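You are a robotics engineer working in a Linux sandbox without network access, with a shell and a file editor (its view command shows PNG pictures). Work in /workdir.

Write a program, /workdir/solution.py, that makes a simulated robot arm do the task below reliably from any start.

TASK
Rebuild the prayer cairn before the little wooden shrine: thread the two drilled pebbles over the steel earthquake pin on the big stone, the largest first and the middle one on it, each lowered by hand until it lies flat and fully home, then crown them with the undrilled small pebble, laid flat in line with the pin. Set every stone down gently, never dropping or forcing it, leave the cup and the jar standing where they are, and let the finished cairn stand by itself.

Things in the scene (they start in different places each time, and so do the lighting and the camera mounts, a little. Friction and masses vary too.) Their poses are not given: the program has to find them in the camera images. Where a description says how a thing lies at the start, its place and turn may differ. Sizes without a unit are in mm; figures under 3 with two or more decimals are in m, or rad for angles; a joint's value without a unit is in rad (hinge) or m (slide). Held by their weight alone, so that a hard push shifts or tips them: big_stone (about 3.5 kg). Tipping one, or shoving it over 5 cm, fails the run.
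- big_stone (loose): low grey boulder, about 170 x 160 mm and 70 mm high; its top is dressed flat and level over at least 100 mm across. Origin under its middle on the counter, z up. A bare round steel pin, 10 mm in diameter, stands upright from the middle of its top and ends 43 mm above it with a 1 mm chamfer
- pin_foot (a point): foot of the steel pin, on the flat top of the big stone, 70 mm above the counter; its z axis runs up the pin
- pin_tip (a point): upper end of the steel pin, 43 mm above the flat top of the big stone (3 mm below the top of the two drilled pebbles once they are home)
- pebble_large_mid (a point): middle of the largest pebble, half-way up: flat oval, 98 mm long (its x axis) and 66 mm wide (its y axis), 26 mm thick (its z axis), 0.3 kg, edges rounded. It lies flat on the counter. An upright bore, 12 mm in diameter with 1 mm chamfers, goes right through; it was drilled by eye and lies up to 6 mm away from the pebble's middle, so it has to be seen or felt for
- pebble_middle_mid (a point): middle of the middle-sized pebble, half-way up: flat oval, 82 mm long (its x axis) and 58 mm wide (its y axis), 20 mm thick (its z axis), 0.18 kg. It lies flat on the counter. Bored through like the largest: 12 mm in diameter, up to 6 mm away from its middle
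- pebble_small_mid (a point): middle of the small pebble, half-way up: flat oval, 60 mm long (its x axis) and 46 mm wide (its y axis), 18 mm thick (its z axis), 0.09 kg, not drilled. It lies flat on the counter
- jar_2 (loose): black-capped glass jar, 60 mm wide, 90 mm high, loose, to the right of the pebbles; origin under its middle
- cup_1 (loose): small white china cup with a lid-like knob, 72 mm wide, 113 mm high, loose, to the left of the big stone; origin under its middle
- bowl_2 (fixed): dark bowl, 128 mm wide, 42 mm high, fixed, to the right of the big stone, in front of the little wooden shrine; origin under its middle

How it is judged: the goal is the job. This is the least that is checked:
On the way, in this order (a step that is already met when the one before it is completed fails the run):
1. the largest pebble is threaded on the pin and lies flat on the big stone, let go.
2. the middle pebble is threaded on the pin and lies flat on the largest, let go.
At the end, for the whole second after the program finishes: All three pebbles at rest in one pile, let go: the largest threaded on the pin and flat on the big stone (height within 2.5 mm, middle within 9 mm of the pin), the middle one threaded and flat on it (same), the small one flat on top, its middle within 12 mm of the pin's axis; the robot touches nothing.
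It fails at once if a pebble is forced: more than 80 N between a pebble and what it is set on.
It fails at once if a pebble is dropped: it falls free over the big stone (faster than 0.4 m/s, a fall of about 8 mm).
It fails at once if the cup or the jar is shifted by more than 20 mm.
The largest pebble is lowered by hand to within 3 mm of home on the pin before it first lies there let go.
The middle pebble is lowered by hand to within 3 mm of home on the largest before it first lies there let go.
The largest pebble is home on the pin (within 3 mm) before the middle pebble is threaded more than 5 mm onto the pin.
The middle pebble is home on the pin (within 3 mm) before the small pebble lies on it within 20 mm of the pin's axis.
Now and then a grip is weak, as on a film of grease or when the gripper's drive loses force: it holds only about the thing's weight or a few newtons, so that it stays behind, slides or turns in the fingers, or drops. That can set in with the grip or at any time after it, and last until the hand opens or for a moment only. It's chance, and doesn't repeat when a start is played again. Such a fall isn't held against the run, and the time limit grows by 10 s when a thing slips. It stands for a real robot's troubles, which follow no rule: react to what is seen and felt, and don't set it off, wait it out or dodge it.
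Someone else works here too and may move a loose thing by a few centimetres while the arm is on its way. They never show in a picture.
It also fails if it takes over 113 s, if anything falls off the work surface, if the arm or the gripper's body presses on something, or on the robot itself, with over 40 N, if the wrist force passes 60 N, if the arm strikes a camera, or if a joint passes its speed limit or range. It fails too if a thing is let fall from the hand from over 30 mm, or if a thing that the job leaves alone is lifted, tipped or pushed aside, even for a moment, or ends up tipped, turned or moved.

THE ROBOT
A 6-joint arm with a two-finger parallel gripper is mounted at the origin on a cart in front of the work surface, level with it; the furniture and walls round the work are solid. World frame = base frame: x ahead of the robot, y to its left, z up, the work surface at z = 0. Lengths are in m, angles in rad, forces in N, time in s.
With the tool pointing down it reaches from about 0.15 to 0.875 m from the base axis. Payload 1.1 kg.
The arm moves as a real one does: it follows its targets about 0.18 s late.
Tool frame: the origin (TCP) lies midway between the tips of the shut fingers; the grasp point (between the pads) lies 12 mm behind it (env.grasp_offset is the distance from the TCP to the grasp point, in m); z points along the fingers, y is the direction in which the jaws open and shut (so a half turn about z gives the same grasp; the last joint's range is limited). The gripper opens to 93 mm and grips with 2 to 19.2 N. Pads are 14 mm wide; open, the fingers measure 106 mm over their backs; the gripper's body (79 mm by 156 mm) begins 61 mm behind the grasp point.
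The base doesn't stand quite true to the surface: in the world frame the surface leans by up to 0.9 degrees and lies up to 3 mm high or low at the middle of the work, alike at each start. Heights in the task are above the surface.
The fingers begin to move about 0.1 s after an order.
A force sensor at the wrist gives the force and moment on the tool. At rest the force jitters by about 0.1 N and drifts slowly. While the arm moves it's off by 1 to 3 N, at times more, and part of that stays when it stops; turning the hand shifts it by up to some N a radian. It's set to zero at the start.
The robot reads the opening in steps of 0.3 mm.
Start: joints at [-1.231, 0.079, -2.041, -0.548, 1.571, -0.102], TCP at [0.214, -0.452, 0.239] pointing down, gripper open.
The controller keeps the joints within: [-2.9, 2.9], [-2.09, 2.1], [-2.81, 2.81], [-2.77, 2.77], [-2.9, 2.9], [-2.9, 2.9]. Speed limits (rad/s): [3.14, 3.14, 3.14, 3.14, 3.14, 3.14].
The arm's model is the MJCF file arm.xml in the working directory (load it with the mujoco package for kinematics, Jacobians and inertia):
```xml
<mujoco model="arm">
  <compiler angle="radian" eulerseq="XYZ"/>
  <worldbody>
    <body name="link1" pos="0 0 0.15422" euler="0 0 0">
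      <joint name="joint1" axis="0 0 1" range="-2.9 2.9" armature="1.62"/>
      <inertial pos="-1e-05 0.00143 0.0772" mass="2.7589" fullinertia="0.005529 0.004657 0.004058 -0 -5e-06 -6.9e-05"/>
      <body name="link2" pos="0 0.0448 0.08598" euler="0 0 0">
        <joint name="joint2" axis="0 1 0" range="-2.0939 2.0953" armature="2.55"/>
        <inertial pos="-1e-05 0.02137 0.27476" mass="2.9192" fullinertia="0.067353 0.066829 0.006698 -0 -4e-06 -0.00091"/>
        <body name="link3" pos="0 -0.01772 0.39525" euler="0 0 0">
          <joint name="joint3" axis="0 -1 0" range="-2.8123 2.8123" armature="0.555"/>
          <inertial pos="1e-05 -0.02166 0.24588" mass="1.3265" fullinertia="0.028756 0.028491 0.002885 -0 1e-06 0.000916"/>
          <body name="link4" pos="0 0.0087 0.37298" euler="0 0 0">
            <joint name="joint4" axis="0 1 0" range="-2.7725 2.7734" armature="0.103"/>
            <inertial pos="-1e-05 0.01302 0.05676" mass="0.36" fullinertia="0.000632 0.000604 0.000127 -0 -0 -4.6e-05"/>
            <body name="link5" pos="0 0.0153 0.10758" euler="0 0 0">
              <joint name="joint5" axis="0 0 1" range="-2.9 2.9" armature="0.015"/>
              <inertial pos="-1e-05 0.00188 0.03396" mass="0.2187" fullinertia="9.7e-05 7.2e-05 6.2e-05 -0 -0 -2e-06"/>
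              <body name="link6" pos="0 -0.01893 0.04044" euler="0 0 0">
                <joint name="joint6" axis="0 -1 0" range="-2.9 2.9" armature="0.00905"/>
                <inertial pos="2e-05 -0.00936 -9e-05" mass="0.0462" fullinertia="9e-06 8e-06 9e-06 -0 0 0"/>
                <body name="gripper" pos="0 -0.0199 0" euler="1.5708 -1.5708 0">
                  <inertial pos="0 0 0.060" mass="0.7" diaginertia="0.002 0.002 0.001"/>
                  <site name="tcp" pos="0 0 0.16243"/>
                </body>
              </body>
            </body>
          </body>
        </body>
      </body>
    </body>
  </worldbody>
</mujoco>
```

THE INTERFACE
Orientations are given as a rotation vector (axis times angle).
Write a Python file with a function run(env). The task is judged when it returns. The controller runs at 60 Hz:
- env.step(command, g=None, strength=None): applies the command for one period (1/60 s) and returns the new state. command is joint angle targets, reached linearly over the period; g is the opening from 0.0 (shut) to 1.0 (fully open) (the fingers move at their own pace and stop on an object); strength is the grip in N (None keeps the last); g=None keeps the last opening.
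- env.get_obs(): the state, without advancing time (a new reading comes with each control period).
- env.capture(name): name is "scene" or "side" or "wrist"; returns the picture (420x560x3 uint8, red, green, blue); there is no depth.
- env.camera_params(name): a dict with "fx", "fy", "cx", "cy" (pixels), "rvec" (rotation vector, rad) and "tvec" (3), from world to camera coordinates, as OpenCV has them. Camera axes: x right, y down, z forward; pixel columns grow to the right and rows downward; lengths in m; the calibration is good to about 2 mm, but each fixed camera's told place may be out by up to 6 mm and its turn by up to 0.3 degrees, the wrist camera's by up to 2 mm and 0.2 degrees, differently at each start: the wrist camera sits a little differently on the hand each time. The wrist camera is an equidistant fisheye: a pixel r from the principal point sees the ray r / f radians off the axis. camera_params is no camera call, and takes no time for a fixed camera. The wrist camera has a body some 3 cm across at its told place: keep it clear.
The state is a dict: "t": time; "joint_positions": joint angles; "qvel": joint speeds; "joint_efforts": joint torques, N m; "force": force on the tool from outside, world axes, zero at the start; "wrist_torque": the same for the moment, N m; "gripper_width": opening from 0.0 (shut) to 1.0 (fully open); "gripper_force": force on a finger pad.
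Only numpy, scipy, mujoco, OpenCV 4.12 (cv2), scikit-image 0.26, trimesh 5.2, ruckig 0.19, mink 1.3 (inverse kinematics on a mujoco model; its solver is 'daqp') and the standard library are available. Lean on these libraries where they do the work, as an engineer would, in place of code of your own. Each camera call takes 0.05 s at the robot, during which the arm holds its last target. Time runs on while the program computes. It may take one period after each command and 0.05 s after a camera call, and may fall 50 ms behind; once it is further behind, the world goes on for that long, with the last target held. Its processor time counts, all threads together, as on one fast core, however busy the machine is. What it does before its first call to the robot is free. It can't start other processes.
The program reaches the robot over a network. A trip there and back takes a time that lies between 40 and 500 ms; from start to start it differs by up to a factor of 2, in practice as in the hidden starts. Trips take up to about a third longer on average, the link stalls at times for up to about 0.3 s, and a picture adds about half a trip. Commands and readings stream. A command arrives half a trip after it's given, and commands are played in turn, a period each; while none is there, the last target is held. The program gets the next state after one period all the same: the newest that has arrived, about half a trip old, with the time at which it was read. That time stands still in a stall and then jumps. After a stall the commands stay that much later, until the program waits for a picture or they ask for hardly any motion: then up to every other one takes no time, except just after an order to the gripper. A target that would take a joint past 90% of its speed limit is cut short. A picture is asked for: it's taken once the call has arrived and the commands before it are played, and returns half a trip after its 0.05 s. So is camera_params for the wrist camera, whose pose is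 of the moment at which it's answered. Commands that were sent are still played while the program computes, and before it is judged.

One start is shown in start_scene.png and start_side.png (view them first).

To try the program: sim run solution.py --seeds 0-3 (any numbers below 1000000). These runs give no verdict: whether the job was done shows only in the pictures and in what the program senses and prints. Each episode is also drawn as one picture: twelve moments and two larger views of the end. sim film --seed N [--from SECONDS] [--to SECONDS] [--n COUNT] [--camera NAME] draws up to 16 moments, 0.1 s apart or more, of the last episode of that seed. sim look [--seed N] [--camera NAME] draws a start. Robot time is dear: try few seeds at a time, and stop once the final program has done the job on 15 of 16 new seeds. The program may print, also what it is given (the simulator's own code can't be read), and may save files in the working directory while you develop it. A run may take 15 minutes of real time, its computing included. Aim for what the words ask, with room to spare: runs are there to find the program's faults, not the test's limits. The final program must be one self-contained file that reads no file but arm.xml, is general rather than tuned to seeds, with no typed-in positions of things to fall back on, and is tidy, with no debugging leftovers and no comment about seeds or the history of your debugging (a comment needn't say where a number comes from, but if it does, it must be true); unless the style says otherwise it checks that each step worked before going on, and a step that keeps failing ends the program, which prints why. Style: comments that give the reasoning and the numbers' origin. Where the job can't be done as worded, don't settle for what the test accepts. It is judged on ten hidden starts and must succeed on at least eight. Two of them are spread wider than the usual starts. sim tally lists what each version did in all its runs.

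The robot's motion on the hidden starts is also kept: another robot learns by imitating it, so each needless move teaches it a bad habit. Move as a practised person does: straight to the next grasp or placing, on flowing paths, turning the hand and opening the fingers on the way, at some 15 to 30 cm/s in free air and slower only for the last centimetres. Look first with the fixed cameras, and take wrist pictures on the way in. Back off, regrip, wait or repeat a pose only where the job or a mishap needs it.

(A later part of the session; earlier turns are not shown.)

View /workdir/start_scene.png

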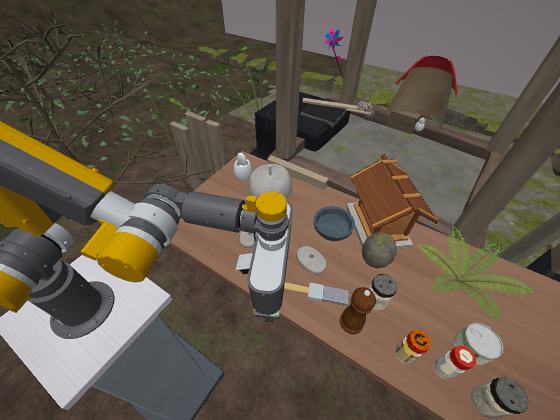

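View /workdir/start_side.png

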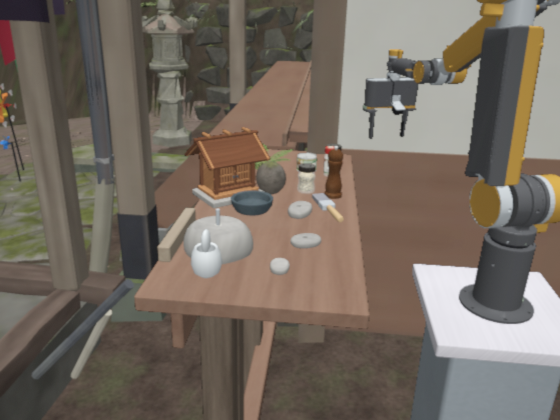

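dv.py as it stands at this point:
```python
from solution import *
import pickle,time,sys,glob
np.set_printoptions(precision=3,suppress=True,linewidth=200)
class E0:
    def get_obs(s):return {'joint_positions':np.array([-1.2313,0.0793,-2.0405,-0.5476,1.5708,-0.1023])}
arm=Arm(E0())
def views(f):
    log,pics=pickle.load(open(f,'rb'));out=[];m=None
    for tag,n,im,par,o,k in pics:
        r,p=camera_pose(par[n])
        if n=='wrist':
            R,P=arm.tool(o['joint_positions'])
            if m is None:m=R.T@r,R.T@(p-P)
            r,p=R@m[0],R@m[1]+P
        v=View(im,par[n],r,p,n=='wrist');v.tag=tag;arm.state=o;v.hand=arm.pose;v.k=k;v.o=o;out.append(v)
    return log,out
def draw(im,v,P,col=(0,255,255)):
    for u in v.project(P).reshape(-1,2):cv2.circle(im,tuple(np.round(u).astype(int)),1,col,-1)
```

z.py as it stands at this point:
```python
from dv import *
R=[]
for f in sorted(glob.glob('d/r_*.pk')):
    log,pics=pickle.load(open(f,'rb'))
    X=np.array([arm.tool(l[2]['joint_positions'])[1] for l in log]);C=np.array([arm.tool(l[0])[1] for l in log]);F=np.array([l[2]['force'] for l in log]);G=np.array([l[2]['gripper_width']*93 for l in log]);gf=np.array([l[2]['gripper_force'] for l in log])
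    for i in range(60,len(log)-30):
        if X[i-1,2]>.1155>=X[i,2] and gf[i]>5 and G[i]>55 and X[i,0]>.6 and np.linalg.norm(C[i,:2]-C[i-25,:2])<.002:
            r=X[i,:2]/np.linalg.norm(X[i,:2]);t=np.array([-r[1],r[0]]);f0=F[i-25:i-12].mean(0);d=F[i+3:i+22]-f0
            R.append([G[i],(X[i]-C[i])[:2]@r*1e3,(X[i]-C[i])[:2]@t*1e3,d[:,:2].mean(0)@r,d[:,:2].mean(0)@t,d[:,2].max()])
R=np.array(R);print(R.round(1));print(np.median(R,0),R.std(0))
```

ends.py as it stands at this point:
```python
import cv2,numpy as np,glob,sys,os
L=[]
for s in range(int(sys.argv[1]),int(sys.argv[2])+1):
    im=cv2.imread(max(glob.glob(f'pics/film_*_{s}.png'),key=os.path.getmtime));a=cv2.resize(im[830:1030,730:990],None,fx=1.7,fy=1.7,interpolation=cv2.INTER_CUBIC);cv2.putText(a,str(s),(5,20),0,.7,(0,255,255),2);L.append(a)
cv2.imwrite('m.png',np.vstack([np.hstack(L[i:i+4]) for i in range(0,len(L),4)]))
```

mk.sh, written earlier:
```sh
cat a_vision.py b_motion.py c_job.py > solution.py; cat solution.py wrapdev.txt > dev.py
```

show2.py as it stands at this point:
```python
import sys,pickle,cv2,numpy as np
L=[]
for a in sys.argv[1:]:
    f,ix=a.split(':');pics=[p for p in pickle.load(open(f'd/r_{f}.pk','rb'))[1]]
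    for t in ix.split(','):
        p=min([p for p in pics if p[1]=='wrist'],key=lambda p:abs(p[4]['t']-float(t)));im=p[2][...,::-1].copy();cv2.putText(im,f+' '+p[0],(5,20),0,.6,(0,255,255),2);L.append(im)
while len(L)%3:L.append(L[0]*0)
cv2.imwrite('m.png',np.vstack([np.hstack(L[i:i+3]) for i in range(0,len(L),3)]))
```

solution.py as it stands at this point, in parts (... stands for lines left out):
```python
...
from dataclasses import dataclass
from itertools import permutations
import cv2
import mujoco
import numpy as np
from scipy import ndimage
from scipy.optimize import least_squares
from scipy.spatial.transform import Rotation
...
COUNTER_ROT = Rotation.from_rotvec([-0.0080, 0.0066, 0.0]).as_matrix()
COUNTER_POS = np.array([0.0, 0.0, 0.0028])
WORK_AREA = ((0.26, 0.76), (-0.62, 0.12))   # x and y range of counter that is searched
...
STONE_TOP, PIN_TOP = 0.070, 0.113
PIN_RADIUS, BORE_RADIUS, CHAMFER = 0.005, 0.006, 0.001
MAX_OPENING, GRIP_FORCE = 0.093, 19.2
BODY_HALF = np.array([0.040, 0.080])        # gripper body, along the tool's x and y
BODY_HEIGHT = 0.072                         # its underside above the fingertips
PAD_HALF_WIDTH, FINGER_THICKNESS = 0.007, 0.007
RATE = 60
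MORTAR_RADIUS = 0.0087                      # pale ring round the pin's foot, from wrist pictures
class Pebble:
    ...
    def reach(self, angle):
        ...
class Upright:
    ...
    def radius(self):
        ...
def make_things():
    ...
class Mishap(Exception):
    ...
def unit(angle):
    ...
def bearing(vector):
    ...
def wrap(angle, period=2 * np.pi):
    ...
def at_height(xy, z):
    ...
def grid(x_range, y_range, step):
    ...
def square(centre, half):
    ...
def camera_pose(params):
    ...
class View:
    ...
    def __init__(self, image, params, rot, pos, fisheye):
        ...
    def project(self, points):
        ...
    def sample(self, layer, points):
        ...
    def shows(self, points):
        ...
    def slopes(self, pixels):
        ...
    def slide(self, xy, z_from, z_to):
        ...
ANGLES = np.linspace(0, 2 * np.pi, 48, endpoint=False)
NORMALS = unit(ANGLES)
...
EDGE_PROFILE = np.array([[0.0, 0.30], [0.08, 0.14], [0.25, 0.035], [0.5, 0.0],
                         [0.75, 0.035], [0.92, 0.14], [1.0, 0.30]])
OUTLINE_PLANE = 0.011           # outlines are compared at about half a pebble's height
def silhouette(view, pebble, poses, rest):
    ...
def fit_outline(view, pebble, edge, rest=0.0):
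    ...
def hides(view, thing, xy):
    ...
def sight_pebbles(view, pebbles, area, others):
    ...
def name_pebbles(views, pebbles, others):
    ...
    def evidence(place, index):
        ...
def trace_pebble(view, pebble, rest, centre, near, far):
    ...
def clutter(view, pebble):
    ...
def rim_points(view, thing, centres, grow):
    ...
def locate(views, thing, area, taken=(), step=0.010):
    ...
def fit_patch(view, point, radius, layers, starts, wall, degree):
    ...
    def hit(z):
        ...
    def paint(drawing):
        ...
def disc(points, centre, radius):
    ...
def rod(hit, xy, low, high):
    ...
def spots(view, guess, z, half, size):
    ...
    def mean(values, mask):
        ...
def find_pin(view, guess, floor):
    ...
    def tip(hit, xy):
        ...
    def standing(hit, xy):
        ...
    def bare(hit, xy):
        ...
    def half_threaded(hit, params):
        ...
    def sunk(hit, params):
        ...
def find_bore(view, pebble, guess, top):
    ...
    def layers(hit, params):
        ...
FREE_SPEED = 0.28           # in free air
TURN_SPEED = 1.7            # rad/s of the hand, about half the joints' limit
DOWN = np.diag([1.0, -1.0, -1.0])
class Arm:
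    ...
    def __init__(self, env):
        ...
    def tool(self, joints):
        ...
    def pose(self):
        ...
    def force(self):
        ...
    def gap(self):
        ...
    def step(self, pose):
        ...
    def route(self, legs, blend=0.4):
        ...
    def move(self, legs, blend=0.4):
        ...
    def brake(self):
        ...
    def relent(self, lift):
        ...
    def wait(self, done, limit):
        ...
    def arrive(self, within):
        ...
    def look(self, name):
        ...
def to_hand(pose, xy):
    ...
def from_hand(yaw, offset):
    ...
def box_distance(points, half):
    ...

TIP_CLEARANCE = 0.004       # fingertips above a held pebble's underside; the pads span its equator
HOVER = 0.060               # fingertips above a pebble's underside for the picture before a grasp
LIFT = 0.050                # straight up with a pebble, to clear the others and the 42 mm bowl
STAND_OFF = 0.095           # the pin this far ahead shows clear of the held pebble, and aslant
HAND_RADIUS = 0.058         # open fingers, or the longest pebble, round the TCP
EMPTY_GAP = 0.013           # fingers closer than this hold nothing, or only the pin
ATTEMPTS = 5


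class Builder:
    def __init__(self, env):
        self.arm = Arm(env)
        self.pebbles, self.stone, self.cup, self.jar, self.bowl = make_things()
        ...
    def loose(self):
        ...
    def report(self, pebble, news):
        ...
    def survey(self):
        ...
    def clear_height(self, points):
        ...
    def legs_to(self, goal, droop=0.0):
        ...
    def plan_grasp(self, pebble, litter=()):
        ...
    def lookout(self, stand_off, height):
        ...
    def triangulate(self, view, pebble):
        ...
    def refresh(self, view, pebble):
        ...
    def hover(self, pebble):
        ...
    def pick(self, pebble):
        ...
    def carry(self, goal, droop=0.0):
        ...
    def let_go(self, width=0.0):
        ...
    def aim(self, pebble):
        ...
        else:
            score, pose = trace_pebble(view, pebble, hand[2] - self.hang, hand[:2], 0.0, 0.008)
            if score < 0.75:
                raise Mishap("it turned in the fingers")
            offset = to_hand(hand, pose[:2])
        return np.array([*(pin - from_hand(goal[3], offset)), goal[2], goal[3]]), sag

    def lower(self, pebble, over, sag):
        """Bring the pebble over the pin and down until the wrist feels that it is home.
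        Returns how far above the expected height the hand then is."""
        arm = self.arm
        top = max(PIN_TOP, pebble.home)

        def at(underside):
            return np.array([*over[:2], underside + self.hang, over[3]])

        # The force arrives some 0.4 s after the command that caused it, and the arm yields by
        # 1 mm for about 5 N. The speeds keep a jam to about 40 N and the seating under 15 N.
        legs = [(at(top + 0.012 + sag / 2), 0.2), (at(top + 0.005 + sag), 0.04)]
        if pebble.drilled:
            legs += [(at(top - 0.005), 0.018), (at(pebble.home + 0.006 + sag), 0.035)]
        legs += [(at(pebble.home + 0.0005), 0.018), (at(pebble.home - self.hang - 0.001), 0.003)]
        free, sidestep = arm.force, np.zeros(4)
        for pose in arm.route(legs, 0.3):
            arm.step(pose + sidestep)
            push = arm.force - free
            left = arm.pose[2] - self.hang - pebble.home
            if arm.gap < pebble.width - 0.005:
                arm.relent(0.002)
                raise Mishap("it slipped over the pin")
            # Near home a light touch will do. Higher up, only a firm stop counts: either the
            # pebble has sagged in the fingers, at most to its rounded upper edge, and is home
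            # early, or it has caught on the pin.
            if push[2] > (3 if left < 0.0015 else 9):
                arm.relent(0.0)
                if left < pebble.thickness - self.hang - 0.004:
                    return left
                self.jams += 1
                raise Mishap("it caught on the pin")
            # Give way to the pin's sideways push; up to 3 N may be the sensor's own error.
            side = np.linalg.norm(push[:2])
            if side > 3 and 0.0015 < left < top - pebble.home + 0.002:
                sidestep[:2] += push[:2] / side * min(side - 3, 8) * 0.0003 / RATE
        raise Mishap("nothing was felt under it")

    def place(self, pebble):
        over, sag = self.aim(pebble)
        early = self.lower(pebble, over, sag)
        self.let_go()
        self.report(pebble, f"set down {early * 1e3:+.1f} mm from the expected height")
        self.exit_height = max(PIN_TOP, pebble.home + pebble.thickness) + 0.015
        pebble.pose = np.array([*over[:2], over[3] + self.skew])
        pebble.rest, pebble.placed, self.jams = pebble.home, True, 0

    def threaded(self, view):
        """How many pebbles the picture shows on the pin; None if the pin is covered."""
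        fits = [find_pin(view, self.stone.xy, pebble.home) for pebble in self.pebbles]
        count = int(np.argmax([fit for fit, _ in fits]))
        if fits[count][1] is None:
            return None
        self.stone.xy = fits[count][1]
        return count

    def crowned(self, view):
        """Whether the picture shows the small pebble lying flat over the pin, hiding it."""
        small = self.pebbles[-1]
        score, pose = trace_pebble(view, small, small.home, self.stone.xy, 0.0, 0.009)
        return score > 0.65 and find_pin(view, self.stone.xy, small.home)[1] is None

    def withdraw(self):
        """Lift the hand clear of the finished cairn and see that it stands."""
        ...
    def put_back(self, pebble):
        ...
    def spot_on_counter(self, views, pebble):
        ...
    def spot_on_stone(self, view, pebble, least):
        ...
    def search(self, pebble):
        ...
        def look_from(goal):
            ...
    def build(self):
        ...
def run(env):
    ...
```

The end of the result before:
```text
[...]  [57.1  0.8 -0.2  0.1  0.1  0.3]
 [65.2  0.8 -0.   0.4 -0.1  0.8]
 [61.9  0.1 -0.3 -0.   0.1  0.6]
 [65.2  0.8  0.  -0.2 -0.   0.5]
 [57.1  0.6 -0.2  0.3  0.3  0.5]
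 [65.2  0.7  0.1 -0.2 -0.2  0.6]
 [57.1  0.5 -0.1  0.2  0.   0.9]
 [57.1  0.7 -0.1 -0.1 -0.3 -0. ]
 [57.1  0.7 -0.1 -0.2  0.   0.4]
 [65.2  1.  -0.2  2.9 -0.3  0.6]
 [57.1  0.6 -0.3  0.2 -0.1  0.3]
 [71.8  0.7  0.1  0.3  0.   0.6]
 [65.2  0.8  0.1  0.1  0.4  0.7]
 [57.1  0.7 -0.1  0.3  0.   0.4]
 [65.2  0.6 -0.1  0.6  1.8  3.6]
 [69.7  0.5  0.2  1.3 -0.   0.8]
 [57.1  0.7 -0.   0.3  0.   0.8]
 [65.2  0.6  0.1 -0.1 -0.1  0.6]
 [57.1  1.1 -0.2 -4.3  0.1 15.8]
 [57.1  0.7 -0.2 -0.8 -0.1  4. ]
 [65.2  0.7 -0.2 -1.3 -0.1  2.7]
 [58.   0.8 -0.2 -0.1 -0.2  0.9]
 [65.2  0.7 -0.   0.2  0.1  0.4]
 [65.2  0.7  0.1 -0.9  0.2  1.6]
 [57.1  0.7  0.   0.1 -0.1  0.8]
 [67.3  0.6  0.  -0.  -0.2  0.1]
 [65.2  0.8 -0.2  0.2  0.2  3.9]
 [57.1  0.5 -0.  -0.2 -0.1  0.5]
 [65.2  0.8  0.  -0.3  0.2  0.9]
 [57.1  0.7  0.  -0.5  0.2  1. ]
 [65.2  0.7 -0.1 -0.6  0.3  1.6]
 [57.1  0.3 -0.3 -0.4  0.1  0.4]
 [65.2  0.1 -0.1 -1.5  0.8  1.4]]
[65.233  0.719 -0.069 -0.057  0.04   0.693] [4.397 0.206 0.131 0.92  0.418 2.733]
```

```bash
cd /workdir; python - <<'E'
s=open('c_job.py').read()
a=s.index("    def lower(");b=s.index("    def place(")
s=s[:a]+'''    def lower(self, pebble, over, sag):
        """Bring the pebble over the pin and down until the wrist feels that it is home.
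        Returns how far above the expected height the hand then is."""
        arm = self.arm
        top = max(PIN_TOP, pebble.home)
        xy = over[:2] - DESCENT_DRIFT * unit(bearing(over[:2]))
        free = arm.force

        def to_go():
            return arm.pose[2] - self.hang - pebble.home

        # Heights of the pebble's underside, and the speeds up to them. The force arrives some
        # 0.4 s after the command that caused it, and the arm yields by 1 mm for about 5 N, so
        # these keep a jam to about 40 N and the seating to about 10 N.
        stages = [(top + 0.012 + sag / 2, 0.2), (top + 0.005 + sag, 0.04)]
        if pebble.drilled:
            stages += [(top - 0.005, 0.018), (pebble.home + 0.006 + sag, 0.035)]
        stages += [(pebble.home + 0.0005, 0.018), (pebble.home - self.hang - 0.001, 0.003)]
        for _ in range(3):
            legs = [(np.array([*xy, z + self.hang, over[3]]), speed) for z, speed in stages]
            xy = xy + self.feel_down(pebble, arm.route(legs, 0.3), free, to_go)
            stop = to_go()
            if stop < SEAT_ZONE:
                return stop
            # A firm stop higher up may only have been the chamfer catching for a moment, which
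            # shows once the commands that were on their way have been played.
            if not arm.wait(lambda: to_go() < stop - 0.002, 0.4):
                # Really stopped: a pebble that has sagged in the fingers, at most to its rounded
                # upper edge, is home early; any higher, it sits on the pin.
                if stop < pebble.thickness - self.hang - 0.004:
                    return stop
                break
            stages = [stage for stage in stages if stage[0] < pebble.home + stop]
        self.jams += 1
        raise Mishap("it caught on the pin")

    def feel_down(self, pebble, route, free, to_go):
        """Follow a route down until something stops the pebble; `free` is the wrist force in
        free air. Returns how far the hand has given way sideways."""
        arm = self.arm
        sidestep = np.zeros(4)
        for pose in route:
            arm.step(pose + sidestep)
            push, left = arm.force - free, to_go()
            if arm.gap < pebble.width - 0.005:
                arm.relent(0.002)
                raise Mishap("it slipped over the pin")
            # The moving sensor is off by up to 3 N. Near home more than that will do; higher
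            # up, the bore may rub, so only a firm stop counts.
            if push[2] > (3 if left < SEAT_ZONE else 9):
                arm.relent(0.0)
                return sidestep[:2]
            # Give way to the pin's sideways push, slowly because of the delay.
            side = np.linalg.norm(push[:2])
            if side > 3 and SEAT_ZONE < left < PIN_TOP - pebble.home:
                sidestep[:2] += push[:2] / side * min(side - 3, 8) * 0.0003 / RATE
        raise Mishap("nothing was felt under it")

'''+s[b:]
s=s.replace("ATTEMPTS = 5","SEAT_ZONE = 0.0015          # a pebble that stops this near its expected height is home\nDESCENT_DRIFT = 0.0007      # the joint readings show the hand this far outward while it sinks\nATTEMPTS = 5")
# the stop height is that at which the force was felt, before the hand is eased back
s=s.replace('''            xy = xy + self.feel_down(pebble, arm.route(legs, 0.3), free, to_go)
            stop = to_go()
''','''            stop, sidestep = self.feel_down(pebble, arm.route(legs, 0.3), free)
            xy = xy + sidestep
''').replace('''                return sidestep[:2]''','''                return left, sidestep[:2]''').replace("def feel_down(self, pebble, route, free, to_go):","def feel_down(self, pebble, route, free):")
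s=s.replace("Returns how far the hand has given way sideways.","Returns the way left to go, and how far the hand has given way sideways.")
s=s.replace('''        def to_go():
            return arm.pose[2] - self.hang - pebble.home

''','').replace("to_go()","self.to_go(pebble)").replace('''    def lower(''','''    def to_go(self, pebble):
        """How far the held pebble is above its place."""
        return self.arm.pose[2] - self.hang - pebble.home

    def lower(''')
open('c_job.py','w').write(s)
E
sh mk.sh; awk 'length>100{print FILENAME": "FNR": "length}' solution.py; sim run solution.py --seeds 228,300-302 | grep -v "drawn\|printed"
```

```text
seed 228: ran (32.0 s, 0.51 s of it while the program computed)
  peaks (forces smoothed over 0.04 s; joint_speed as a share of its limit): {'wrist_N': 9.05, 'joint_speed': 0.56}
    11.6 s, large pebble: set down -0.0 mm from the expected height
    20.7 s, middle pebble: set down -0.1 mm from the expected height
    29.3 s, small pebble: set down -0.1 mm from the expected height
    The cairn stands.
seed 300: ran (33.37 s, 0.47 s of it while the program computed)
  peaks (forces smoothed over 0.04 s; joint_speed as a share of its limit): {'wrist_N': 22.03, 'joint_speed': 0.44}; upsets: ['pebble_large was moved 15 mm at 2.9 s']
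    13.2 s, large pebble: set down +4.3 mm from the expected height
    22.2 s, middle pebble: set down -0.1 mm from the expected height
    30.6 s, small pebble: set down +1.7 mm from the expected height
    The cairn stands.
seed 301: ran (31.46 s, 0.42 s of it while the program computed)
  peaks (forces smoothed over 0.04 s; joint_speed as a share of its limit): {'wrist_N': 6.79, 'joint_speed': 0.23}; upsets: ['pebble_large was moved 23 mm at 3.1 s']
    11.8 s, large pebble: set down +0.0 mm from the expected height
    20.9 s, middle pebble: set down -0.1 mm from the expected height
    28.8 s, small pebble: set down -0.1 mm from the expected height
    The cairn stands.
seed 302: ran (28.62 s, 0.62 s of it while the program computed)
  peaks (forces smoothed over 0.04 s; joint_speed as a share of its limit): {'wrist_N': 11.24, 'joint_speed': 0.62}; upsets: ['pebble_large was moved 35 mm at 2.2 s']
    10.8 s, large pebble: set down +0.0 mm from the expected height
    18.7 s, middle pebble: set down -0.0 mm from the expected height
    26.2 s, small pebble: set down +5.2 mm from the expected height
    The cairn stands.
4 run
```

```bash
cd /workdir; sim run dev.py --seeds 300,302 | grep -v "drawn\|printed"
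```

```text
seed 300: ran (32.0 s, 0.53 s of it while the program computed)
  peaks (forces smoothed over 0.04 s; joint_speed as a share of its limit): {'wrist_N': 9.29, 'joint_speed': 0.44}; upsets: ['pebble_large was moved 15 mm at 2.8 s']
    12.0 s, large pebble: set down -0.0 mm from the expected height
    21.1 s, middle pebble: set down -0.1 mm from the expected height
    29.1 s, small pebble: set down -0.1 mm from the expected height
    The cairn stands.
    saved d/r_752d.pk
seed 302: ran (30.22 s, 0.68 s of it while the program computed)
  peaks (forces smoothed over 0.04 s; joint_speed as a share of its limit): {'wrist_N': 6.32, 'joint_speed': 0.62}; upsets: ['pebble_large was moved 35 mm at 2.1 s']
    10.7 s, large pebble: set down -0.0 mm from the expected height
    18.5 s, middle pebble: set down -0.1 mm from the expected height
    26.1 s, small pebble: set down -0.1 mm from the expected height
    27.2 s, small pebble: it does not lie on top of the cairn
    28.6 s, small pebble: it has slid into its place
    The cairn stands.
    saved d/r_ac5d.pk
2 run
```

```bash
cd /workdir; cat > z.py <<'E'
from dv import *
import solution as S
fp=S.fit_patch
def spy(*a):
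    o=fp(*a);print('     ',(o[0]*1e3).round(1),round(o[1],2),o[2].round(2));return o
S.fit_patch=spy
log,vs=views('d/r_ac5d.pk');peb=make_things()[0]
v=vs[-3];g=v.hand[:2]+.095*unit(v.hand[3]);g=find_pin(v,g,.116)[1]
for v in vs[-2:]:print(v.tag,trace_pebble(v,peb[2],.116,g,0,.009),find_pin(v,g,.116),g)
cv2.imwrite('m.png',np.hstack([v.rgb[...,::-1].astype('u1') for v in vs[-3:]]))
E
python z.py
```

View /workdir/m.png

```text
      [ 641.2 -179.7  642.  -179.7] 0.98 [-0.42  0.13  0.18]
      [ 668.7 -167.3  666.4 -169.5] 0.43 [ 0.01 -0.04 -0.21]
wrist 27.2 (np.float32(0.6570496), array([ 0.642, -0.178,  2.749])) (0.0, None) [ 0.641 -0.18 ]
      [ 614.2 -173.1  614.  -172.7] 0.28 [-0.11 -0.08 -0.07]
      [ 676.5 -193.9  677.5 -192.6] 0.57 [0.13 0.08 0.14]
wrist 28.6 (np.float32(0.8086346), array([ 0.642, -0.179,  2.88 ])) (0.0, None) [ 0.641 -0.18 ]
```

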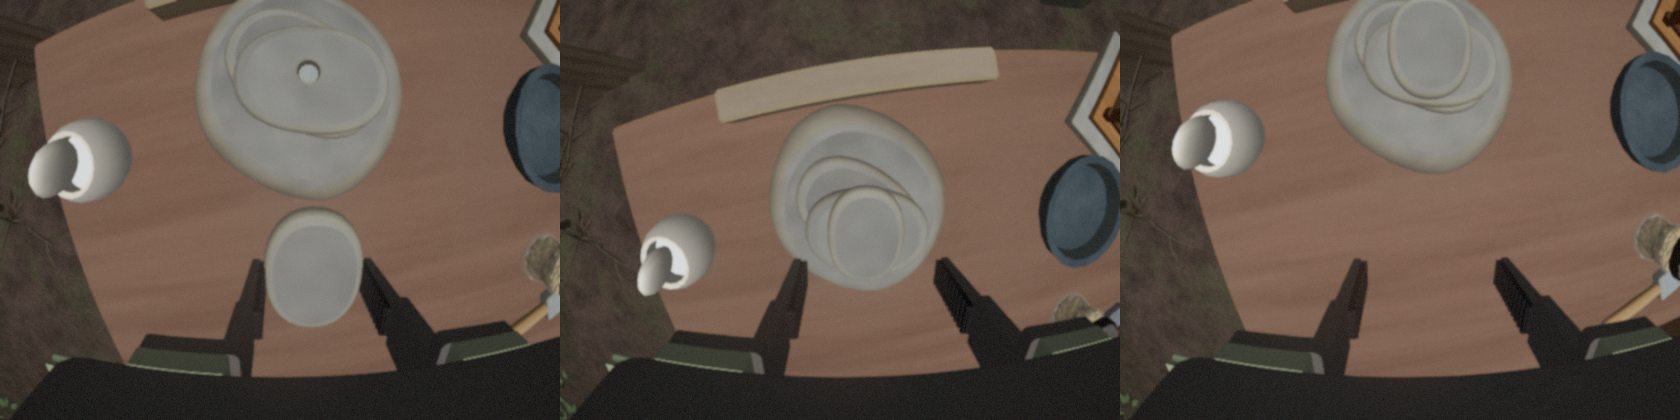

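```bash
cd /workdir; python - <<'E'
s=open('c_job.py').read()
a='''        score, pose = trace_pebble(view, small, small.home, self.stone.xy, 0.0, 0.009)
        return score > 0.65 and find_pin(view, self.stone.xy, small.home)[1] is None
'''
assert a in s
s=s.replace(a,'''        # Flat light weakens all edges, so the outline is weighed against those off the axis.
        centred, _ = trace_pebble(view, small, small.home, self.stone.xy, 0.0, 0.009)
        astray, _ = trace_pebble(view, small, small.home, self.stone.xy, 0.012, 0.030)
        return (centred > max(0.45, astray - 0.1)
                and find_pin(view, self.stone.xy, small.home)[1] is None)
''')
open('c_job.py','w').write(s)
E
sh mk.sh; cat > z.py <<'E'
from dv import *
b=Builder(E0());p=b.pebbles[2]
for f,g,ts in(('ac5d',(.641,-.18),(27.2,28.6)),('63bc',(.6457,-.2356),(28,29.5,38)),('1198',(.6251,-.1913),(41.4,43)),('8e24',(.6445,-.1891),(38.9,)),('3cb4',(.6307,-.2013),(33.3,)),('99bd',(.6369,-.1574),(31,)),('315e',(.6466,-.216),(31,)),('163c',(.626,-.1985),(31,)),('04b6',(.6333,-.2037),(51,)),('2c2a',(.6315,-.1549),(36,))):
    log,vs=views(f'd/r_{f}.pk');b.stone.xy=np.array(g)
    for t in ts:
        v=min([v for v in vs if v.fisheye],key=lambda v:abs(v.o['t']-t));print(f,v.tag,b.crowned(v),[round(float(trace_pebble(v,p,.116,b.stone.xy,*r)[0]),2) for r in((0,.009),(.012,.03))])
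E
python z.py; sim run solution.py --seeds 400-403 | grep -v "drawn\|printed"; sim run solution.py --seeds 404-407 | grep -v "drawn\|printed"
```

```text
ac5d wrist 27.2 True [0.65, 0.53]
ac5d wrist 28.6 True [0.82, 0.59]
63bc wrist 28.0 False [0.55, 0.97]
63bc wrist 29.3 False [0.51, 0.9]
63bc wrist 38.0 True [0.94, 0.6]
1198 wrist 41.4 False [0.37, 0.83]
1198 wrist 42.9 False [0.45, 0.9]
8e24 wrist 38.9 False [0.69, 0.59]
3cb4 wrist 33.3 False [0.58, 0.59]
99bd wrist 30.3 True [0.9, 0.64]
315e wrist 30.4 True [0.77, 0.57]
163c wrist 30.1 True [0.87, 0.6]
04b6 wrist 50.9 True [0.78, 0.57]
2c2a wrist 35.7 True [0.85, 0.66]
seed 400: ran (28.77 s, 0.42 s of it while the program computed)
  peaks (forces smoothed over 0.04 s; joint_speed as a share of its limit): {'wrist_N': 7.07, 'joint_speed': 0.35}
    10.4 s, large pebble: set down -0.0 mm from the expected height
    18.4 s, middle pebble: set down -0.1 mm from the expected height
    26.3 s, small pebble: set down -0.1 mm from the expected height
    The cairn stands.
seed 401: ran (30.53 s, 0.56 s of it while the program computed)
  peaks (forces smoothed over 0.04 s; joint_speed as a share of its limit): {'wrist_N': 6.6, 'joint_speed': 0.44}; upsets: ['pebble_large was moved 19 mm at 3.1 s']
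    11.2 s, large pebble: set down -0.0 mm from the expected height
    19.7 s, middle pebble: set down -0.1 mm from the expected height
    27.9 s, small pebble: set down -0.0 mm from the expected height
    The cairn stands.
seed 402: ran (29.0 s, 0.48 s of it while the program computed)
  peaks (forces smoothed over 0.04 s; joint_speed as a share of its limit): {'wrist_N': 6.62, 'joint_speed': 0.65}; upsets: ['pebble_large was moved 20 mm at 2.4 s']
    10.4 s, large pebble: set down -0.0 mm from the expected height
    18.8 s, middle pebble: set down -0.1 mm from the expected height
    26.5 s, small pebble: set down -0.1 mm from the expected height
    The cairn stands.
seed 403: ran (38.9 s, 0.55 s of it while the program computed)
  peaks (forces smoothed over 0.04 s; joint_speed as a share of its limit): {'wrist_N': 7.67, 'joint_speed': 0.4}; upsets: ['pebble_large was moved 28 mm at 3.6 s']
    12.1 s, large pebble: set down +0.0 mm from the expected height
    16.4 s, middle pebble: it slipped out of the fingers
    27.0 s, middle pebble: set down -0.1 mm from the expected height
    36.1 s, small pebble: set down -0.2 mm from the expected height
    The cairn stands.
4 run
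seed 404: ran (29.57 s, 0.45 s of it while the program computed)
  peaks (forces smoothed over 0.04 s; joint_speed as a share of its limit): {'wrist_N': 9.24, 'joint_speed': 0.42}; upsets: ['pebble_large was moved 27 mm at 2.4 s']
    10.4 s, large pebble: set down -0.1 mm from the expected height
    19.3 s, middle pebble: set down -0.1 mm from the expected height
    27.0 s, small pebble: set down -0.0 mm from the expected height
    The cairn stands.
seed 405: ran (30.67 s, 0.44 s of it while the program computed)
  peaks (forces smoothed over 0.04 s; joint_speed as a share of its limit): {'wrist_N': 8.25, 'joint_speed': 0.27}
    11.0 s, large pebble: set down -0.0 mm from the expected height
    19.9 s, middle pebble: set down -0.1 mm from the expected height
    27.9 s, small pebble: set down -0.1 mm from the expected height
    The cairn stands.
seed 406: ran (32.92 s, 0.57 s of it while the program computed)
  peaks (forces smoothed over 0.04 s; joint_speed as a share of its limit): {'wrist_N': 7.55, 'joint_speed': 0.67}
    12.7 s, large pebble: set down -0.0 mm from the expected height
    21.6 s, middle pebble: set down -0.1 mm from the expected height
    30.4 s, small pebble: set down -0.1 mm from the expected height
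    The cairn stands.
seed 407: ran (30.11 s, 0.44 s of it while the program computed)
  peaks (forces smoothed over 0.04 s; joint_speed as a share of its limit): {'wrist_N': 8.78, 'joint_speed': 0.6}
    11.4 s, large pebble: set down -0.0 mm from the expected height
    19.8 s, middle pebble: set down -0.1 mm from the expected height
    27.6 s, small pebble: set down -0.1 mm from the expected height
    The cairn stands.
4 run
```

```bash
cd /workdir; sim run solution.py --seeds 408-411 | grep -v "drawn\|printed"; sim run solution.py --seeds 412-415 | grep -v "drawn\|printed"; python ends.py 400 415; sim tally solution.py | tail -20
```

View /workdir/m.png

```text
seed 408: ran (32.47 s, 0.49 s of it while the program computed)
  peaks (forces smoothed over 0.04 s; joint_speed as a share of its limit): {'wrist_N': 7.05, 'joint_speed': 0.63}; upsets: ['pebble_large was moved 26 mm at 2.3 s']
    12.4 s, large pebble: set down -0.1 mm from the expected height
    21.3 s, middle pebble: set down -0.1 mm from the expected height
    29.7 s, small pebble: set down -0.0 mm from the expected height
    The cairn stands.
seed 409: ran (29.68 s, 0.53 s of it while the program computed)
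  peaks (forces smoothed over 0.04 s; joint_speed as a share of its limit): {'wrist_N': 7.49, 'joint_speed': 0.63}
    10.5 s, large pebble: set down -0.0 mm from the expected height
    18.8 s, middle pebble: set down -0.1 mm from the expected height
    26.9 s, small pebble: set down -0.1 mm from the expected height
    The cairn stands.
seed 410: ran (30.08 s, 0.55 s of it while the program computed)
  peaks (forces smoothed over 0.04 s; joint_speed as a share of its limit): {'wrist_N': 6.75, 'joint_speed': 0.2}
    10.9 s, large pebble: set down -0.1 mm from the expected height
    19.4 s, middle pebble: set down -0.0 mm from the expected height
    27.4 s, small pebble: set down -0.1 mm from the expected height
    The cairn stands.
seed 411: ran (33.15 s, 0.47 s of it while the program computed)
  peaks (forces smoothed over 0.04 s; joint_speed as a share of its limit): {'wrist_N': 11.63, 'joint_speed': 0.42}; upsets: ['pebble_large was moved 29 mm at 3.9 s']
    12.7 s, large pebble: set down +0.0 mm from the expected height
    22.2 s, middle pebble: set down -0.1 mm from the expected height
    30.3 s, small pebble: set down -0.1 mm from the expected height
    The cairn stands.
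4 run
seed 412: ran (33.22 s, 0.4 s of it while the program computed)
  peaks (forces smoothed over 0.04 s; joint_speed as a share of its limit): {'wrist_N': 13.93, 'joint_speed': 0.44}
    11.7 s, large pebble: set down -0.1 mm from the expected height
    21.4 s, middle pebble: set down -0.1 mm from the expected height
    30.3 s, small pebble: set down -0.1 mm from the expected height
    The cairn stands.
seed 413: ran (32.23 s, 0.66 s of it while the program computed)
  peaks (forces smoothed over 0.04 s; joint_speed as a share of its limit): {'wrist_N': 7.67, 'joint_speed': 0.58}; upsets: ['pebble_large was moved 29 mm at 2.9 s']
    11.7 s, large pebble: set down -0.1 mm from the expected height
    20.8 s, middle pebble: set down -0.1 mm from the expected height
    29.6 s, small pebble: set down -0.2 mm from the expected height
    The cairn stands.
seed 414: ran (29.47 s, 0.42 s of it while the program computed)
  peaks (forces smoothed over 0.04 s; joint_speed as a share of its limit): {'wrist_N': 6.95, 'joint_speed': 0.51}
    10.7 s, large pebble: set down -0.1 mm from the expected height
    19.4 s, middle pebble: set down -0.0 mm from the expected height
    26.8 s, small pebble: set down -0.1 mm from the expected height
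    The cairn stands.
seed 415: ran (31.17 s, 0.46 s of it while the program computed)
  peaks (forces smoothed over 0.04 s; joint_speed as a share of its limit): {'wrist_N': 6.69, 'joint_speed': 0.58}
    11.2 s, large pebble: set down -0.0 mm from the expected height
    20.5 s, middle pebble: set down -0.1 mm from the expected height
    28.4 s, small pebble: set down -0.1 mm from the expected height
    The cairn stands.
4 run
versions 1-10: 29 runs
version 11, devi.py: 2 runs, on seeds 25-26; peak wrist force 24 N, highest fall 34 mm, largest shift of a thing to be left alone 15 mm
version 12, devi.py: 2 runs, on seeds 27-28; peak wrist force 11 N, highest fall 59 mm, largest shift of a thing to be left alone 0 mm
version 13, devi.py: 2 runs, on seeds 29-30; peak wrist force 61 N, highest fall 54 mm, largest shift of a thing to be left alone 0 mm
version 14, devo.py: 2 runs, on seeds 31-32; peak wrist force 29 N, highest fall 0 mm, largest shift of a thing to be left alone 0 mm
version 15, devo.py: 1 runs, on seeds 31; peak wrist force 10 N, highest fall 0 mm, largest shift of a thing to be left alone 0 mm
version 16, solution.py: 12 runs, on seeds 100-111; peak wrist force 15 N, highest fall 3 mm, largest shift of a thing to be left alone 0 mm
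version 17, p2.py: 6 runs, on seeds 106,205,207,209,228,255; peak wrist force 0 N, highest fall 0 mm, largest shift of a thing to be left alone 0 mm
version 18, solution.py: 4 runs, on seeds 205,207,209,228; peak wrist force 15 N, highest fall 0 mm, largest shift of a thing to be left alone 0 mm
version 19, dev.py: 1 runs, on seeds 228; peak wrist force 16 N, highest fall 0 mm, largest shift of a thing to be left alone 0 mm
version 20, solution.py: 4 runs, on seeds 228,300-302; peak wrist force 22 N, highest fall 0 mm, largest shift of a thing to be left alone 0 mm
version 21, dev.py: 2 runs, on seeds 300,302; peak wrist force 9 N, highest fall 0 mm, largest shift of a thing to be left alone 0 mm
version 22, solution.py as it stands: 16 runs, on seeds 400-415; peak wrist force 14 N, highest fall 0 mm, largest shift of a thing to be left alone 0 mm
```

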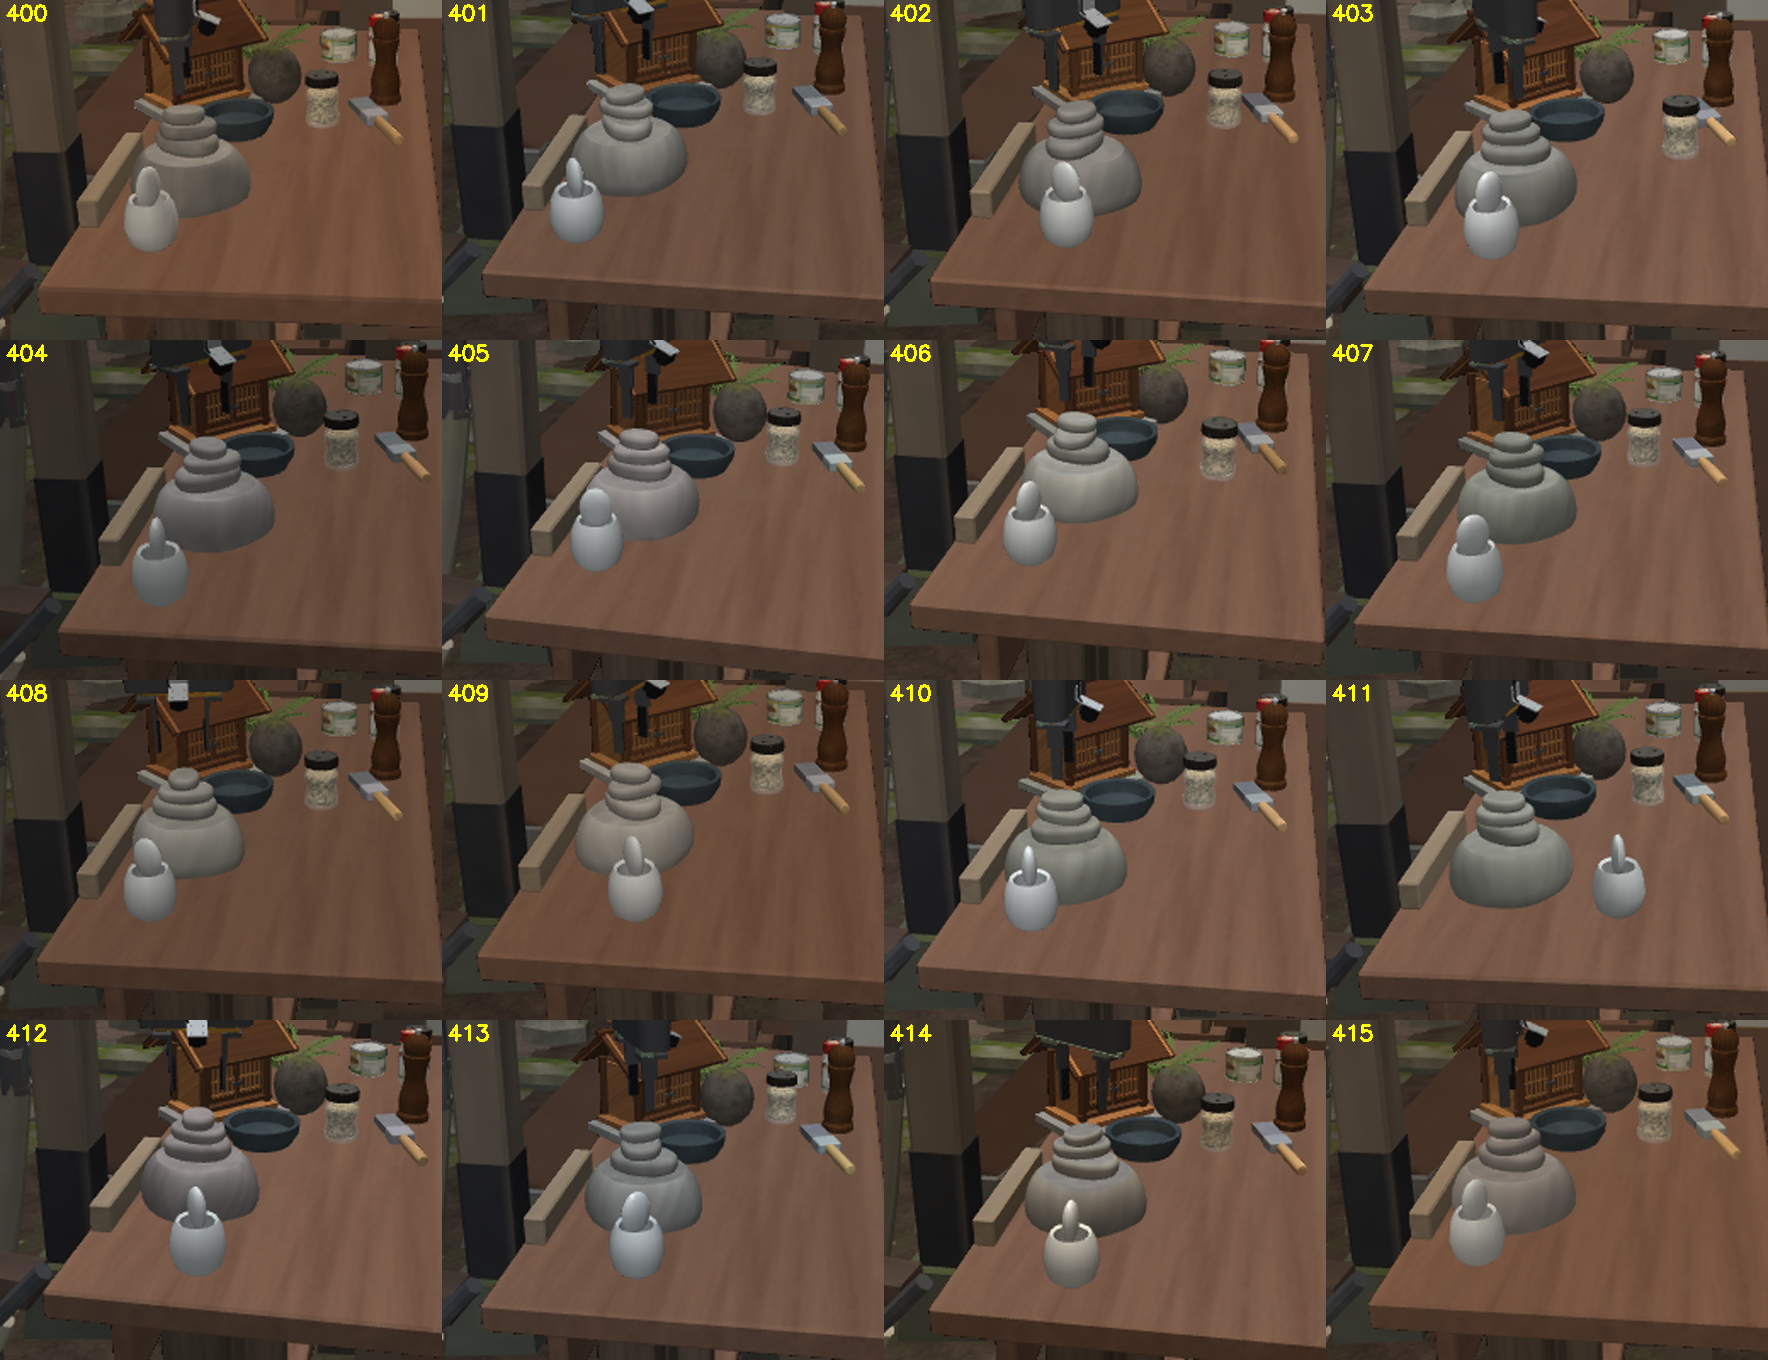

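```bash
cd /workdir; grep -n -i "seed\|DBG\|pickle\|open(" solution.py; sed -n 1,50p solution.py; grep -n "^ *#" solution.py | sed -n 1,200p | cut -c1-130; mkdir -p dev && mv a_vision.py b_motion.py c_job*.py dev*.py p[0-9].py t[0-9].py z.py dv.py tr.py show*.py ends.py rect.py *.txt *.sh m*.png L d dev/ ; ls; sim tally solution.py | tail -1
```

```text
"""Rebuild the cairn: thread two drilled pebbles on the pin and crown them with the small one.

The fixed cameras give the rough layout. One wrist picture above each pebble fixes the grasp.
A second one, just short of the pin, shows the pin and the bore of the held pebble together, so
most of the camera's mounting error cancels. The wrist force tells when a pebble is home.

Everything is in metres in the counter's frame (z = 0 on the counter, z along its normal).
A hand pose is (x, y, z, yaw): the TCP, with the fingers pointing down and the tool's x axis,
which is the camera's side, at the angle yaw.
"""
from dataclasses import dataclass
from itertools import permutations

import cv2
import mujoco
import numpy as np
from scipy import ndimage
from scipy.optimize import least_squares
from scipy.spatial.transform import Rotation

cv2.setNumThreads(1)

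# The base's lean against the counter is alike at each start. Touching the counter with the shut
# fingers at three places gave the plane z = 0.0028 - 0.0066 x - 0.0080 y in the base frame.
COUNTER_ROT = Rotation.from_rotvec([-0.0080, 0.0066, 0.0]).as_matrix()
COUNTER_POS = np.array([0.0, 0.0, 0.0028])
WORK_AREA = ((0.26, 0.76), (-0.62, 0.12))   # x and y range of counter that is searched

# Sizes from the task, the gripper's rounded up.
STONE_TOP, PIN_TOP = 0.070, 0.113
PIN_RADIUS, BORE_RADIUS, CHAMFER = 0.005, 0.006, 0.001
MAX_OPENING, GRIP_FORCE = 0.093, 19.2
BODY_HALF = np.array([0.040, 0.080])        # gripper body, along the tool's x and y
BODY_HEIGHT = 0.072                         # its underside above the fingertips
PAD_HALF_WIDTH, FINGER_THICKNESS = 0.007, 0.007
RATE = 60

MORTAR_RADIUS = 0.0087                      # pale ring round the pin's foot, from wrist pictures


@dataclass(eq=False)
class Pebble:
    name: str
    length: float
    width: float
    thickness: float
    drilled: bool
    home: float                 # height of its underside in the finished cairn
    pose: np.ndarray = None     # x, y and direction of the long axis, as last seen
    rest: float = 0.0           # height of what it lies on
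23:# The base's lean against the counter is alike at each start. Touching the counter with the shut
24:# fingers at three places gave the plane z = 0.0028 - 0.0066 x - 0.0080 y in the base frame.
29:# Sizes from the task, the gripper's rounded up.
121:# ---------------------------------------------------------------------------------- seeing
139:        # The light's colour and strength vary, so both are taken relative to the counter, which
140:        # is the reddest large thing in view: 0.15 to 0.25 redder than stone on this scale.
182:# A pebble's rounded edge: height and inset of its slices, as shares of the thickness, chosen
183:# to fit the silhouettes in the side picture.
205:    # All turns are tried at once, coarse and then fine. For each, the middle follows by
206:    # reweighted least squares, which lets go of edges that belong to something else.
243:        # A ray may start in the bore, through which wood shows; the edge is where wood begins.
267:        # A high power, so that one clean outline outweighs several half-hidden ones.
298:        # The point of a convex outline with a given normal follows from its support function.
313:    # Dark grey is left out, as the fingers themselves are dark.
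346:            # The black side of its cap, facing the camera, tells the jar from other things.
351:            # Its tall knob tells the cup from a pebble.
401:    # Solved in mm from the start, so that the solver's first steps are about 1 mm.
455:    # A bore has 1 mm of play round the pin, so it gets a middle of its own, params[2:].
476:        # Mortar is pale; a bore and the pin's side are dark; its tip is about as light as stone.
477:        # The real pin is explained to 0.9 or better.
490:        # The third parameter moves the mouth along the line of sight, changing only its size.
505:# ---------------------------------------------------------------------------------- moving
612:        # The picture falls about two thirds of the way from the last state to this one, and the
613:        # arm's last millimetres die away quickly, so it was a little nearer still to this one.
643:# ---------------------------------------------------------------------------------- the job
684:        # The easily told things come first, and rule out their places for the others.
695:    # Planning
703:        # 10 mm to the side for what the cameras may be out by, 20 mm above for rounded corners.
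733:        # Known only from afar, the upright things get 4 mm extra.
742:            # The last joint stays well inside its range, and the camera away from the forearm.
756:                # Pads that meet the outline aslant hold worst. 1 mm of missing room costs as
757:                # much as a radian of turning.
772:    # Picking up
785:        # It most likely lies flat on something, if that is within the crossing's error.
839:            # Only a pebble that was moved half behind a finger needs a second look.
855:        # Any correction is made before the fingers, or the body, come down among other things.
880:    # Setting down
903:        # If the stone was moved, the pin may be behind the held pebble or out of the picture.
928:                # Closing the fingers moves the bore by up to about 1 mm along the hand. More than
929:                # that is parallax: the camera looks at it aslant, so each 2 mm that the pebble
930:                # has sagged look like 1 mm ahead.
936:            # Along the hand is the least certain direction, so after a jam try to either side.
957:        # Heights of the pebble's underside, and the speeds up to them. The force arrives some
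958:        # 0.4 s after the command that caused it, and the arm yields by 1 mm for about 5 N, so
959:        # these keep a jam to about 40 N and the seating to about 10 N.
970:            # A firm stop higher up may only have been the chamfer catching for a moment, which
971:            # shows once the commands that were on their way have been played.
973:                # Really stopped: a pebble that has sagged in the fingers, at most to its rounded
974:                # upper edge, is home early; any higher, it sits on the pin.
993:            # The moving sensor is off by up to 3 N. Near home more than that will do; higher
994:            # up, the bore may rub, so only a firm stop counts.
998:            # Give way to the pin's sideways push, slowly because of the delay.
1025:        # Flat light weakens all edges, so the outline is weighed against those off the axis.
1040:    # Putting mishaps right
1045:        # Held across its middle it may hang end down by half its length; by its end, further.
1078:        # It may touch the stone's foot, lie on the stone or the pile, lean from one to the
1079:        # other, or be perched on the pin. While the pin shows, outlines round it are the pile's.
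1104:        # Further back than usual, from where the pin's height above the pile is plain to see.
1118:    # The whole job
1142:                # A pebble on its way out of the fingers takes a moment to show that it is gone.
arm.xml
dev
pics
solution.py
start_scene.png
start_side.png
version 22, solution.py as it stands: 16 runs, on seeds 400-415; peak wrist force 14 N, highest fall 0 mm, largest shift of a thing to be left alone 0 mm
```

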